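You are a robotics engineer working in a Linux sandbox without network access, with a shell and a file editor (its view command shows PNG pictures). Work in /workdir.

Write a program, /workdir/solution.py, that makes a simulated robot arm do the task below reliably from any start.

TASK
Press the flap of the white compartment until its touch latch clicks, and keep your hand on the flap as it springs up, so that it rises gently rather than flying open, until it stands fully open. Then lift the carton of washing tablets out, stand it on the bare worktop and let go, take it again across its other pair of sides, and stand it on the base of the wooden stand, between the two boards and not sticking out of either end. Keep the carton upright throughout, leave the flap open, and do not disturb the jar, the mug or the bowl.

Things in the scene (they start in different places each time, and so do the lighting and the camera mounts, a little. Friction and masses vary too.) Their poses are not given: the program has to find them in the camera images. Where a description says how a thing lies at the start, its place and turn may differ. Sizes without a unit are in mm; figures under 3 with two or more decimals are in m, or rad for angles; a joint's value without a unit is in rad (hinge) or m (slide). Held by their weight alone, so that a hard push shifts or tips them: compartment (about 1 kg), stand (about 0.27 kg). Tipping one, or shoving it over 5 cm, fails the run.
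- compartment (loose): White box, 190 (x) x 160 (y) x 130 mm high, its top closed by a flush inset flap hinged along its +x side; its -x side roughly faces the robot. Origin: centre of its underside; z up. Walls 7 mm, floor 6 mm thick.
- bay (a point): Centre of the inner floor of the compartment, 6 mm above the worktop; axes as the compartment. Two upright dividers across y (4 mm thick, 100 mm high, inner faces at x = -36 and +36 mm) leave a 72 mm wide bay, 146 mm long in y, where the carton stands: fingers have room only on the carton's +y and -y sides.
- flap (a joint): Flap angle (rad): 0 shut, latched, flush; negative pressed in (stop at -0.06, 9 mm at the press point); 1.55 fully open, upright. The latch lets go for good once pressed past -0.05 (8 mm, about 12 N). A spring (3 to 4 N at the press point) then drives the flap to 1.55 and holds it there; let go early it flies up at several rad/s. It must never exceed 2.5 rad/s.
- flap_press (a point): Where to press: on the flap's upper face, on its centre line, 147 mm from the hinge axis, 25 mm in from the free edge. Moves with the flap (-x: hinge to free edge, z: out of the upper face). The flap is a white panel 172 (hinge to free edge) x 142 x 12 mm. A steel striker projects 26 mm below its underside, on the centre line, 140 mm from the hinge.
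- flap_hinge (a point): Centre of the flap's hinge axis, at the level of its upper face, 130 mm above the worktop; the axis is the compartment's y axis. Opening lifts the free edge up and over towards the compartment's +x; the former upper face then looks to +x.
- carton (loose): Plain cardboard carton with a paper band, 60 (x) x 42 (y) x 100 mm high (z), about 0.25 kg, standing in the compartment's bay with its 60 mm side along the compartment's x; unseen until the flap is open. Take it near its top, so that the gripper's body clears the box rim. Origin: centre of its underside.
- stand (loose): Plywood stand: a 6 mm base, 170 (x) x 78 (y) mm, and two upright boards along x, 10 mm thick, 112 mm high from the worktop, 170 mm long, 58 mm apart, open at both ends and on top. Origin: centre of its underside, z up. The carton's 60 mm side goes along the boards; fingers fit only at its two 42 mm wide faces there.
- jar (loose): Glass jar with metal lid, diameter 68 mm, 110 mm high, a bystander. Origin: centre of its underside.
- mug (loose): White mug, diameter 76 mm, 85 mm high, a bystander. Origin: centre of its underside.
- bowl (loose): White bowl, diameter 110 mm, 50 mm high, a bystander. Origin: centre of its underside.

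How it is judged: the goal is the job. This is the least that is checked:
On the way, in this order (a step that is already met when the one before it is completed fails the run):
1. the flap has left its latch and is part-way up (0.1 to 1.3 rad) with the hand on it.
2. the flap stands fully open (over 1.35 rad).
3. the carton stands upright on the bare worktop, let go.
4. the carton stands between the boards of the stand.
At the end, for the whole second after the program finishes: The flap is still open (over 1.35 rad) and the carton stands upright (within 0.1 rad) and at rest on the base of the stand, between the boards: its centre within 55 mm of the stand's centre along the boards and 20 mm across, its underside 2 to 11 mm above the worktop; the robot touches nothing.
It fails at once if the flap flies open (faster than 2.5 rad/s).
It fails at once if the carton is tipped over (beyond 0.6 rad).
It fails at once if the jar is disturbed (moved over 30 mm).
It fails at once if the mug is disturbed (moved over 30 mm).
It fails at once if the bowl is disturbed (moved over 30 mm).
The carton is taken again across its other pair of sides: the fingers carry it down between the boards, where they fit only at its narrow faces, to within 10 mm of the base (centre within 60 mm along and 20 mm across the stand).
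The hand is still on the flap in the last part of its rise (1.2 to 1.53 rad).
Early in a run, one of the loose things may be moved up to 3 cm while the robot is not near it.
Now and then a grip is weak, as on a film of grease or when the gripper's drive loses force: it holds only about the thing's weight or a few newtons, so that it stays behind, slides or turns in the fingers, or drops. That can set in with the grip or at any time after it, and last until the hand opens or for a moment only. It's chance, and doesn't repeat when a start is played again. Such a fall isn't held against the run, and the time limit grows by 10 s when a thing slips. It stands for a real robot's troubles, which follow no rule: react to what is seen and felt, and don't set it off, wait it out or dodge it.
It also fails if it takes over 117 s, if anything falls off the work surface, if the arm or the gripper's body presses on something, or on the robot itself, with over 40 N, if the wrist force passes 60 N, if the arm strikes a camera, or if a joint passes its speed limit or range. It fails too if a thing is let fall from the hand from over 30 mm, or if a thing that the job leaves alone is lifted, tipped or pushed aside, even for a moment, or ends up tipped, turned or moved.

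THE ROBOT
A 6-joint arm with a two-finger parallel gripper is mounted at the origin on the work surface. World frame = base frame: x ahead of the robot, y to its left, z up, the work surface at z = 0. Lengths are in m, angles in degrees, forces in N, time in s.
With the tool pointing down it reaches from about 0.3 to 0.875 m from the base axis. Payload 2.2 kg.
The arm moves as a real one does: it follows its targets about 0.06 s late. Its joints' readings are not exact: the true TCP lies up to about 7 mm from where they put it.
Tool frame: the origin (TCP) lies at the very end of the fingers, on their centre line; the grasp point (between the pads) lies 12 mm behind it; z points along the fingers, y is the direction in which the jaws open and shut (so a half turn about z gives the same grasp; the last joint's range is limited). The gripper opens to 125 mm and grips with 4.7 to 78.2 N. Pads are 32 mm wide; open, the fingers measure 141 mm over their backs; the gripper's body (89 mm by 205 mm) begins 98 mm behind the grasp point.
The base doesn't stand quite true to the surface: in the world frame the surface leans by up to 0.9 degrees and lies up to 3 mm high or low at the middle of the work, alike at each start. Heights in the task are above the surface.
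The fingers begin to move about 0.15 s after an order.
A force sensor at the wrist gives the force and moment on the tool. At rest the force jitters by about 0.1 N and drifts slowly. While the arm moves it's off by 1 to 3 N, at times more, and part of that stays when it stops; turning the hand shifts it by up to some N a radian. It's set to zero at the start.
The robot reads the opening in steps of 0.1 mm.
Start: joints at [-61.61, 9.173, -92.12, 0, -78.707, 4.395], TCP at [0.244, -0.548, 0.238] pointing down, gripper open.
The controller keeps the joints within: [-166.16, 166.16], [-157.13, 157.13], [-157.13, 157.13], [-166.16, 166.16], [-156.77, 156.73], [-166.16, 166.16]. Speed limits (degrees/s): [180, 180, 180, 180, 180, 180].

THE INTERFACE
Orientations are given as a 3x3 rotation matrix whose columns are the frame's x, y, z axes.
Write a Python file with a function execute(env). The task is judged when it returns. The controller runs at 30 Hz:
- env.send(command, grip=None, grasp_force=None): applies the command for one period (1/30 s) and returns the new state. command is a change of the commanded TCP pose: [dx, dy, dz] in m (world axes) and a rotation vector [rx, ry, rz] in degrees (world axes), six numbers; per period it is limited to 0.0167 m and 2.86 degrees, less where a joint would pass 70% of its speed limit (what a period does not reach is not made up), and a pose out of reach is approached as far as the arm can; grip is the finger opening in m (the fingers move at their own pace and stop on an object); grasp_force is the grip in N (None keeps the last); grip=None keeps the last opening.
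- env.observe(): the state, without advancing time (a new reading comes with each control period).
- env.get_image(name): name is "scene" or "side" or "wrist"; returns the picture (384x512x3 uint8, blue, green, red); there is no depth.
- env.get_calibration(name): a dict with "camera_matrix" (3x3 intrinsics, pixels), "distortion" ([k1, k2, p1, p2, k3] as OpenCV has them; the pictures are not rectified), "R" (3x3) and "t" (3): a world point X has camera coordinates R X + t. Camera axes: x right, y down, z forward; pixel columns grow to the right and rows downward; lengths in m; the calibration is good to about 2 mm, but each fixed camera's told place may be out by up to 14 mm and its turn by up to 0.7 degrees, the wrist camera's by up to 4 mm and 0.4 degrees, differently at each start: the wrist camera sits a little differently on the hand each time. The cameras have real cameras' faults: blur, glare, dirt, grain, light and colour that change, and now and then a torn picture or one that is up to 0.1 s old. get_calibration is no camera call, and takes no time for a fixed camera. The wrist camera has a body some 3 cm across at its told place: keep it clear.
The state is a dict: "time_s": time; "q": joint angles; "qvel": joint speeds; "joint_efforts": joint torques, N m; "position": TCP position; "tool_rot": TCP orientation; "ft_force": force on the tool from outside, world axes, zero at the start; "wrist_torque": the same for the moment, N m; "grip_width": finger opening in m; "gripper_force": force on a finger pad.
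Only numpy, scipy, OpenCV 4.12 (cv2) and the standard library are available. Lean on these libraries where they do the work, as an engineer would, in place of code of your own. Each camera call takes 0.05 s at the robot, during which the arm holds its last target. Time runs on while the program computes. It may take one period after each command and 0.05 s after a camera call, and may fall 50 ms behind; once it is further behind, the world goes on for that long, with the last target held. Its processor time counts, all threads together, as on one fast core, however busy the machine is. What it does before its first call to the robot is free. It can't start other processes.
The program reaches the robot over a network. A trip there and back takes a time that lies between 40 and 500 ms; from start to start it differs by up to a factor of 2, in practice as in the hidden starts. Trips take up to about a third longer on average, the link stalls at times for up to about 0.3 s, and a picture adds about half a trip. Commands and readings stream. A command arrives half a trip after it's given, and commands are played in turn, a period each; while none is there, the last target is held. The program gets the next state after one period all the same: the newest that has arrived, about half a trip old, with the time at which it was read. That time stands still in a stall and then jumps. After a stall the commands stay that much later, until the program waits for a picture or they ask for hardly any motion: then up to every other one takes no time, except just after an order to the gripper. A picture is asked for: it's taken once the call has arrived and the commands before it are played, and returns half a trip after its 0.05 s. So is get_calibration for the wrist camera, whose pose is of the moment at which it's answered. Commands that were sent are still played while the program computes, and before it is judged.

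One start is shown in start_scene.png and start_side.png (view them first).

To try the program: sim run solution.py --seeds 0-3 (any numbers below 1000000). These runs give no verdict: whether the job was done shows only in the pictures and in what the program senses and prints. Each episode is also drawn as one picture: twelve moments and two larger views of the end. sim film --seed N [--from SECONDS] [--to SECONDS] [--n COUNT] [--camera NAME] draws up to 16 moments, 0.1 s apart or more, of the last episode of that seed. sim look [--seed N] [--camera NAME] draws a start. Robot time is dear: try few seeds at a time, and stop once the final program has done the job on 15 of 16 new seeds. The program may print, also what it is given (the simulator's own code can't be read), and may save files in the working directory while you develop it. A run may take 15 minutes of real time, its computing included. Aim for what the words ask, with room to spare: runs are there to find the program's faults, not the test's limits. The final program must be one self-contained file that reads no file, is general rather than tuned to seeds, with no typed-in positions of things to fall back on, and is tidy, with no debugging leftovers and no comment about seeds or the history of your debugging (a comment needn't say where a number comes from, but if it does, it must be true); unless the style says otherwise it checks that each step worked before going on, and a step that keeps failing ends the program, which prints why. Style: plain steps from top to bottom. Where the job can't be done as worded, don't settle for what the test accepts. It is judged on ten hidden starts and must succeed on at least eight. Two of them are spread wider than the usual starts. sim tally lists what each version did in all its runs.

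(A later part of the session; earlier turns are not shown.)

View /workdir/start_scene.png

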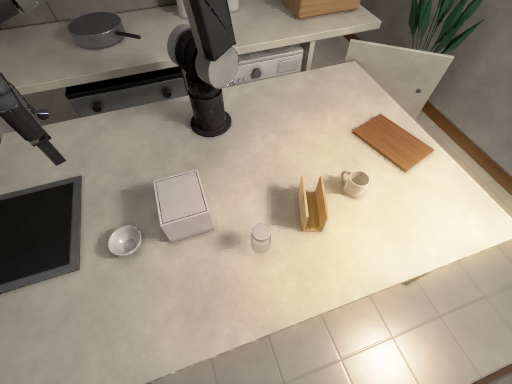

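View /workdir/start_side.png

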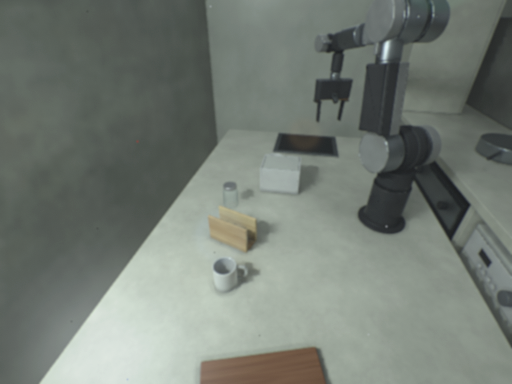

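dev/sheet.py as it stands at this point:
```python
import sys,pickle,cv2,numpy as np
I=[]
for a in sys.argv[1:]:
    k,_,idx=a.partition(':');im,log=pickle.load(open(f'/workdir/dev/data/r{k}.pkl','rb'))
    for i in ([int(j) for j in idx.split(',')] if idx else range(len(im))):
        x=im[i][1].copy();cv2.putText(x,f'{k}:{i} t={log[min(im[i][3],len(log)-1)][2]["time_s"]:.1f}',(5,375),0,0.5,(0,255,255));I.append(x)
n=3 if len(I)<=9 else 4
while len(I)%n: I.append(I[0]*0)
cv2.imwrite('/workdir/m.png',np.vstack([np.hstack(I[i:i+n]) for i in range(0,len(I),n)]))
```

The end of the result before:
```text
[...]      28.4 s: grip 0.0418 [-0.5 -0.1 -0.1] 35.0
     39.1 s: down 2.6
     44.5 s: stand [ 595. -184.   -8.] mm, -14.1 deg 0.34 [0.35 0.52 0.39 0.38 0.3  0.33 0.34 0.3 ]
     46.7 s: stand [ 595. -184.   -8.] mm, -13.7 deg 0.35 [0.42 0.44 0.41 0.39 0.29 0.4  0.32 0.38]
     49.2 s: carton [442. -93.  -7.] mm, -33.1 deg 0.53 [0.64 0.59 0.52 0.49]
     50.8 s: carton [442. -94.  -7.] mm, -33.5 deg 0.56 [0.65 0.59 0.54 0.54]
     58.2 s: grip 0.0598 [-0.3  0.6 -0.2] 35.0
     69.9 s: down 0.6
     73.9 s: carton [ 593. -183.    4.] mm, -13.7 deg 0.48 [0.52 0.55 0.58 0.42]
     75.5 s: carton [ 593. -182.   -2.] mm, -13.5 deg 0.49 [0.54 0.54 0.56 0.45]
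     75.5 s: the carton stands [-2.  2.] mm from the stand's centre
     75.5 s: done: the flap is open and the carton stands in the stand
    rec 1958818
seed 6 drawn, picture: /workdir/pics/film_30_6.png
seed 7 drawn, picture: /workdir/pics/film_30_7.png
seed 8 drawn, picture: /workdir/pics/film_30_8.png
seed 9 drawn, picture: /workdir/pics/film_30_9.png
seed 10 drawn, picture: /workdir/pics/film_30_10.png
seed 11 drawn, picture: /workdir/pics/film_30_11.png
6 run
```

```bash
cd /workdir; cat > dev/plot.py <<'E'
import sys,pickle,glob,cv2,numpy as np,os
F=sorted(glob.glob('/workdir/dev/data/r*.pkl'),key=os.path.getmtime)[-int(sys.argv[1]):]
rows=[]
for f in F:
    im,log=pickle.load(open(f,'rb'))
    t=np.array([s['time_s'] for _,_,s in log]);Fo=np.array([s['ft_force'] for _,_,s in log]);w=np.array([s['grip_width'] for _,_,s in log]);g=np.array([s['gripper_force'] for _,_,s in log]);P=np.array([s['position'] for _,_,s in log]);q=np.array([s['q'] for _,_,s in log])
    I=np.full((200,1600,3),255,'u1')
    for v in (0,3,10,20): cv2.line(I,(0,170-v*7),(1600,170-v*7),(220,220,220))
    for y,c in ((Fo[:,2]*7,(255,0,0)),(np.hypot(Fo[:,0],Fo[:,1])*7,(0,160,0)),(g*4,(0,0,255)),(P[:,2]*450,(0,0,0))):
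        cv2.polylines(I,[np.c_[t*20,170-y].astype('i4')],False,c)
    cv2.putText(I,os.path.basename(f),(1400,15),0,.5,0);rows.append(I)
    print(os.path.basename(f),'qmin',q.min(0).round(),'qmax',q.max(0).round())
cv2.imwrite('/workdir/m.png',np.vstack(rows))
E
python3 dev/plot.py 6; sim film --seed 6 --from 11 --to 20 --n 12 --camera side
```

View /workdir/m.png

```text
r2481329.pkl qmin [ -62.  -40. -144.   -1.  -89.  -98.] qmax [ 31.  25. -75.  18. -36.   4.]
r2402360.pkl qmin [ -62.  -19. -129.  -25.  -90.  -93.] qmax [ 29.  27. -70.   1. -34.  62.]
r1972898.pkl qmin [ -62.  -43. -148.  -23.  -89.  -16.] qmax [ 39.  11. -82.   7. -39. 101.]
r2493361.pkl qmin [ -62.  -40. -146.  -11.  -90.  -28.] qmax [ 31.  21. -73.  12. -33. 101.]
r2636267.pkl qmin [ -62.  -35. -143.  -22.  -90.   -4.] qmax [ 45.  25. -65.   2. -36. 101.]
r1958818.pkl qmin [ -62.  -50. -145.  -28.  -88.    4.] qmax [ 40.  21. -75.   0. -39. 124.]
picture: /workdir/pics/part_0_6.png
```

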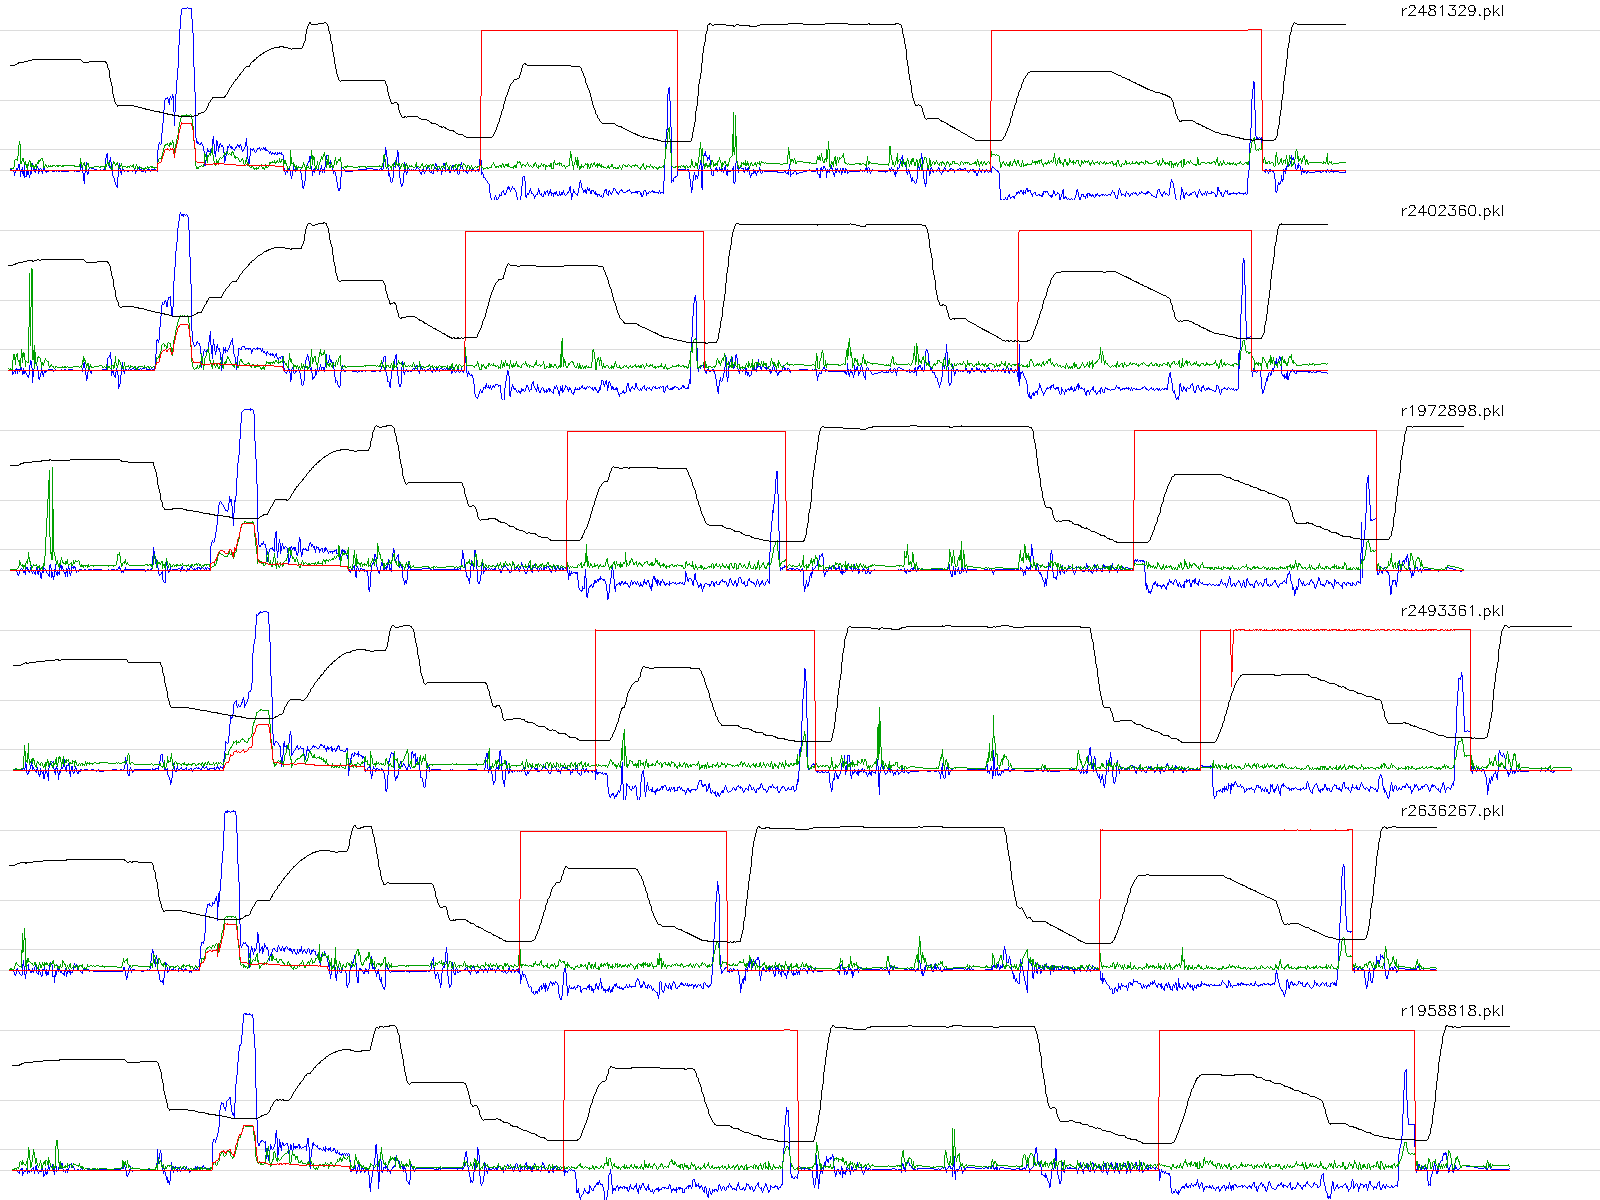

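```bash
cd /workdir; python3 - <<'E'
import pickle,numpy as np
for k in (2402360,1972898):
    im,log=pickle.load(open(f'dev/data/r{k}.pkl','rb'))
    i=np.argmax([np.linalg.norm(s['ft_force']) for _,_,s in log[:110]])
    for _,_,s in log[i-9:i+7]: print(round(s['time_s'],2),s['position'].round(3),s['ft_force'].round(1),s['qvel'][0].round())
    print()
E
```

View /workdir/pics/part_0_6.png

```text
1.27 [ 0.318 -0.436  0.241] [ 0.5  0.2 -0.3] 40.0
1.27 [ 0.32  -0.433  0.241] [ 1.   0.8 -0.2] 40.0
1.27 [ 0.32  -0.433  0.241] [ 1.   0.8 -0.2] 40.0
1.27 [ 0.32  -0.433  0.241] [ 1.   0.8 -0.2] 40.0
1.27 [ 0.32  -0.433  0.241] [ 1.   0.8 -0.2] 40.0
1.43 [ 0.353 -0.385  0.242] [ 0.7 -0.7 -1.1] 43.0
1.47 [ 0.362 -0.372  0.243] [ 5.5  9.6 -0.3] 27.0
1.48 [ 0.364 -0.369  0.243] [ 6.7 12.1 -0. ] 15.0
1.52 [ 0.365 -0.37   0.244] [2.7 2.3 1.3] -6.0
1.57 [ 0.362 -0.372  0.243] [ -7.7 -12.4   1.2] 13.0
1.6 [ 0.365 -0.366  0.242] [ -8.7 -11.5  -0.7] 40.0
1.63 [ 0.374 -0.353  0.242] [-1.3  0.8 -1.8] 50.0
1.66 [ 0.381 -0.343  0.242] [ 0.9  2.7 -0.3] 47.0
1.7 [ 0.391 -0.33   0.243] [ 0.3 -0.   0.4] 43.0
1.73 [ 0.396 -0.322  0.244] [-2.1 -2.7  1.7] 44.0
1.76 [ 0.404 -0.311  0.244] [ 0.8 -1.6  1. ] 45.0

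2.2 [ 0.339 -0.243  0.243] [ 0.3 -0.6  0.2] 54.0
2.2 [ 0.339 -0.243  0.243] [ 0.3 -0.6  0.2] 54.0
2.2 [ 0.339 -0.243  0.243] [ 0.3 -0.6  0.2] 54.0
2.45 [ 0.368 -0.15   0.244] [ 4.8 13.3 -1. ] 23.0
2.48 [ 0.369 -0.149  0.245] [1.8 5.9 0.4] -2.0
2.52 [ 0.368 -0.152  0.245] [ 0.6 -3.2  0.7] -3.0
2.55 [ 0.368 -0.152  0.244] [ 0.4 -1.5 -0.3] 0.0
2.58 [ 0.367 -0.152  0.244] [-0.   2.5 -1.1] -2.0
2.6 [ 0.367 -0.152  0.244] [-0.8 -1.3 -1. ] 2.0
2.63 [ 0.367 -0.151  0.244] [ -3.8 -14.1  -0.3] 30.0
2.69 [ 0.374 -0.13   0.243] [ 2.3  1.8 -1.4] 60.0
2.73 [ 0.378 -0.117  0.244] [-0.4  2.1 -0.6] 56.0
2.76 [ 0.382 -0.105  0.244] [-0.5 -1.7  0.7] 57.0
2.79 [ 0.386 -0.092  0.244] [ 1.6 -0.8 -0.1] 58.0
2.83 [ 0.389 -0.079  0.243] [-0.1  0.8 -0.5] 55.0
2.85 [ 0.391 -0.07   0.243] [ 0.4 -0.9 -0.8] 53.0
```

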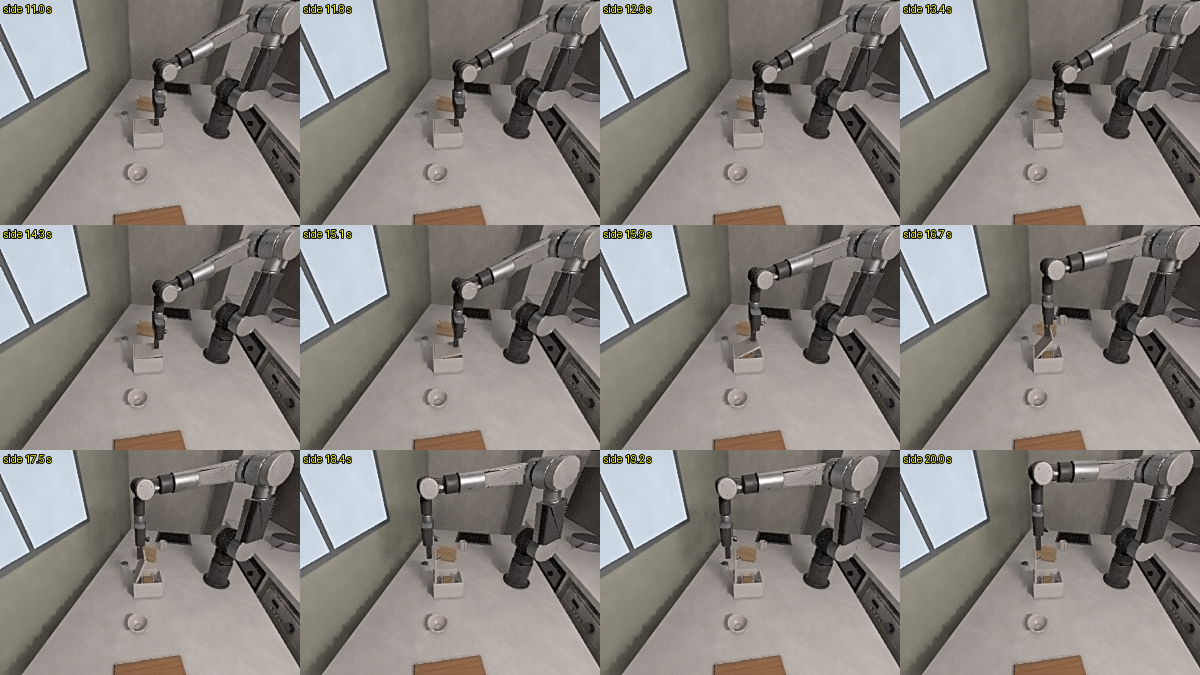

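```bash
cd /workdir; cat > dev/fault.py <<'E'
exec(open('/workdir/dev/rec.py').read())
import numpy as np
# (width held, condition on (dz, dxy, step since grip, peak dz)) -> fingers let go once
PLAN={2493361:[(.042,lambda dz,d,top:dz>0.001),(.060,lambda dz,d,top:top>.14 and dz<.105)],
      2402360:[(.042,lambda dz,d,top:d>0.095)],
      2481329:[(.042,lambda dz,d,top:dz>0.03),(.060,lambda dz,d,top:d>0.05)],
      2636267:[(.042,lambda dz,d,top:d>0.18),(.060,lambda dz,d,top:dz>0.001)]}
_send=Rec.send
def send(s,c,grip=None,grasp_force=None):
    if not hasattr(s,'plan'): s.plan=PLAN[int(abs(s.im[0][2]['t'][0])*1e7)];s.p0=None;s.n=0
    if s.log and s.plan:
        st=s.log[-1][2];w,cond=s.plan[0]
        if st['gripper_force']>30 and abs(st['grip_width']-w)<.003:
            if s.p0 is None: s.p0=st['position'].copy();s.top=0
            d=st['position']-s.p0;s.top=max(s.top,d[2])
            if cond(d[2],np.hypot(*d[:2]),s.top): s.n=22 if d[2]<.01 else 8;s.w=w;s.plan.pop(0);s.p0=None;print('FAULT',round(st['time_s'],1),d.round(3))
    if s.n>0: s.n-=1;grip=s.w+0.003
    return _send(s,c,grip,grasp_force)
Rec.send=send
E
sim run dev/fault.py --seeds 6,7,9,10 2>&1 | grep -v -e compartment -e touch -e pressed -e spring -e 'last push'
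```

```text
seed 6: ran (113.97 s, 0.92 s of it while the program computed)
  peaks (forces smoothed over 0.04 s; joint_speed as a share of its limit): {'wrist_N': 23.48, 'joint_speed': 0.43}
  printed:
      7.6 s: [508. 203.  -6.] mm, 15.5 deg [ 0.591 -0.214  0.   ] [ 0.422 -0.044  0.   ]
     22.6 s: carton [505. 191.  15.] mm, 14.5 deg 0.50 [0.52 0.46 0.58 0.5 ]
     23.9 s: carton [509. 190.  -2.] mm, 14.1 deg 0.50 [0.5  0.48 0.59 0.49]
     29.9 s: grip 0.0418 [-0.7  0.2 -0.5] 34.9
    FAULT 30.5 [-0.001 -0.001  0.002]
     31.8 s: the carton slipped out of the fingers
     34.0 s: carton [509. 187.   4.] mm, 12.9 deg 0.49 [0.47 0.52 0.59 0.47]
     35.3 s: carton [510. 187.   1.] mm, 12.3 deg 0.52 [0.52 0.51 0.63 0.5 ]
     41.1 s: grip 0.0419 [-0.4  0.  -0.5] 34.8
     51.7 s: down 2.4
     57.9 s: stand [ 591. -207.   -3.] mm, -5.7 deg 0.35 [0.5  0.5  0.39 0.4  0.44 0.39 0.23 0.4 ]
     60.0 s: stand [ 590. -207.   -3.] mm, -5.7 deg 0.39 [0.43 0.38 0.37 0.43 0.44 0.39 0.4  0.39]
     62.7 s: carton [417. -44.  -8.] mm, 12.3 deg 0.61 [0.75 0.59 0.55 0.71]
     64.4 s: carton [417. -44.  -6.] mm, 12.7 deg 0.60 [0.7  0.63 0.54 0.7 ]
     71.6 s: grip 0.0598 [-0.   0.2  0. ] 35.0
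    FAULT 79.5 [ 0.172 -0.164  0.105]
     80.4 s: the carton slipped out of the fingers
     83.4 s: stand [ 589. -206.   -3.] mm, -5.7 deg 0.39 [0.57 0.37 0.4  0.39 0.55 0.41 0.29 0.45]
     84.8 s: stand [ 590. -205.   -3.] mm, -5.7 deg 0.41 [0.56 0.34 0.48 0.45 0.55 0.44 0.36 0.37]
     86.3 s: carton [ 587. -202.    4.] mm, -6.7 deg 0.45 [0.41 0.51 0.53 0.46]
     88.0 s: carton [ 587. -201.    1.] mm, -4.3 deg 0.45 [0.42 0.5  0.53 0.45]
     95.0 s: grip 0.0598 [-0.   0.1 -1.1] 35.0
    106.9 s: down -6.6
    111.1 s: carton [ 590. -205.    7.] mm, -5.5 deg 0.50 [0.48 0.55 0.56 0.48]
    112.4 s: carton [ 590. -205.    6.] mm, -5.7 deg 0.50 [0.47 0.55 0.57 0.47]
    112.4 s: the carton stands [0. 0.] mm from the stand's centre
    112.4 s: done: the flap is open and the carton stands in the stand
    rec 2493361
seed 7: ran (40.88 s, 0.82 s of it while the program computed)
  peaks (forces smoothed over 0.04 s; joint_speed as a share of its limit): {'wrist_N': 22.19, 'joint_speed': 0.44}
  printed:
      5.2 s: [ 524. -200.   -4.] mm, -16.7 deg [0.433 0.202 0.   ] [0.654 0.168 0.   ]
     17.9 s: carton [ 522. -205.   14.] mm, -17.9 deg 0.62 [0.57 0.59 0.71 0.69]
     18.8 s: carton [ 522. -205.   15.] mm, -17.9 deg 0.63 [0.6  0.6  0.72 0.68]
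     23.4 s: grip 0.0421 [-0.6 -0.5 -0.6] 34.5
    FAULT 26.8 [0.014 0.098 0.16 ]
     27.4 s: the carton slipped out of the fingers
     31.7 s: stand [425. 173.  -7.] mm, 13.8 deg 0.30 [0.44 0.22 0.34 0.43 0.35 0.39 0.39 0.45]
     33.4 s: stand [425. 176. -15.] mm, 13.4 deg 0.35 [0.48 0.31 0.32 0.35 0.31 0.41 0.44 0.37]
     35.6 s: carton [586.  46.   6.] mm, -17.1 deg 0.22 [0.71 0.11 0.   0.64]
     37.1 s: carton [589.  55. -10.] mm, -17.3 deg 0.22 [0.69 0.1  0.01 0.64]
     38.4 s: carton [590.  56. -18.] mm, -16.3 deg 0.21 [0.66 0.09 0.02 0.6 ]
     39.4 s: carton [591.  55.  15.] mm, -17.7 deg 0.20 [0.66 0.11 0.01 0.55]
     39.4 s: stopped: the carton is not seen standing upright
    rec 2402360
seed 9: stopped at 42.08 s: the force at the wrist passed 60 N (42.08 s, 0.62 s of it while the program computed)
  peaks (forces smoothed over 0.04 s; joint_speed as a share of its limit): {'wrist_N': 60.76, 'joint_speed': 0.42}
  printed:
      4.9 s: [ 458. -232.   -3.] mm, 4.9 deg [0.559 0.308 0.   ] [ 0.474 -0.02   0.   ]
     17.7 s: carton [ 457. -232.   14.] mm, 3.1 deg 0.50 [0.52 0.43 0.65 0.6 ]
     18.6 s: carton [ 457. -232.   16.] mm, 2.7 deg 0.50 [0.52 0.41 0.65 0.64]
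     24.0 s: grip 0.0418 [-0.1  0.4 -0.2] 35.0
    FAULT 24.7 [-0.001 -0.     0.033]
     25.4 s: the carton slipped out of the fingers
     26.9 s: carton [ 459. -272.    2.] mm, 6.5 deg 0.20 [0.52 0.45 0.29 0.04]
     27.9 s: carton [ 460. -273.    5.] mm, 0.5 deg 0.23 [0.55 0.54 0.33 0.04]
     28.8 s: carton [ 460. -272.    5.] mm, 1.7 deg 0.21 [0.55 0.5  0.34 0.02]
     29.9 s: carton [ 460. -273.    5.] mm, 0.5 deg 0.23 [0.56 0.53 0.34 0.04]
     34.1 s: stand [583. 301. -10.] mm, 17.5 deg 0.24 [0.49 0.09 0.33 0.51 0.31 0.46 0.26 0.33]
     35.6 s: stand [582. 303. -16.] mm, 15.9 deg 0.23 [0.23 0.19 0.22 0.38 0.26 0.35 0.23 0.21]
     39.1 s: carton [ 461. -278.    2.] mm, 4.3 deg 0.38 [0.48 0.52 0.64 0.25]
     40.6 s: carton [ 461. -278.    7.] mm, 3.5 deg 0.45 [0.61 0.58 0.78 0.29]
    rec 2481329
seed 10: ran (46.13 s, 0.76 s of it while the program computed)
  peaks (forces smoothed over 0.04 s; joint_speed as a share of its limit): {'wrist_N': 21.66, 'joint_speed': 0.49}
  printed:
      7.2 s: [510. 308. -12.] mm, 7.7 deg [ 0.512 -0.32   0.   ] [ 0.462 -0.008  0.   ]
     20.1 s: carton [513. 313.   6.] mm, 9.3 deg 0.57 [0.54 0.8  0.56 0.52]
     21.1 s: carton [513. 313.   6.] mm, 8.9 deg 0.57 [0.55 0.79 0.55 0.53]
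     26.0 s: grip 0.0421 [ 0.1 -0.5 -0.6] 34.5
    FAULT 29.9 [-0.038 -0.177  0.162]
     30.7 s: the carton slipped out of the fingers
     35.2 s: stand [ 494. -349.   -9.] mm, 13.8 deg 0.27 [0.39 0.21 0.27 0.21 0.26 0.42 0.33 0.34]
     37.5 s: stand [ 493. -346.   -6.] mm, 14.6 deg 0.33 [0.49 0.37 0.28 0.38 0.27 0.41 0.3  0.4 ]
     40.3 s: carton [466. -45. -24.] mm, -16.1 deg 0.19 [0.71 0.21 0.   0.39]
     42.0 s: carton [465. -53. -24.] mm, -16.1 deg 0.23 [0.69 0.22 0.   0.64]
     43.4 s: carton [466. -55. -14.] mm, -15.7 deg 0.23 [0.74 0.16 0.01 0.64]
     44.6 s: carton [466. -54. -20.] mm, -15.7 deg 0.23 [0.72 0.18 0.01 0.61]
     44.6 s: stopped: the carton is not seen standing upright
    rec 2636267
seed 6 drawn, picture: /workdir/pics/film_34_6.png
seed 7 drawn, picture: /workdir/pics/film_34_7.png
seed 9 drawn, picture: /workdir/pics/film_34_9.png
seed 10 drawn, picture: /workdir/pics/film_34_10.png
4 run
```

```bash
cd /workdir; python3 dev/sheet.py 2402360:7,8,10 2481329:5,10,12 2636267:7,8,10; sim film --seed 7 --from 26.7 --to 28.2 --n 12; sim film --seed 9 --from 24.5 --to 26 --n 8 --camera wrist
```

View /workdir/m.png

```text
picture: /workdir/pics/part_1_7.png
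picture: /workdir/pics/part_2_9.png
```

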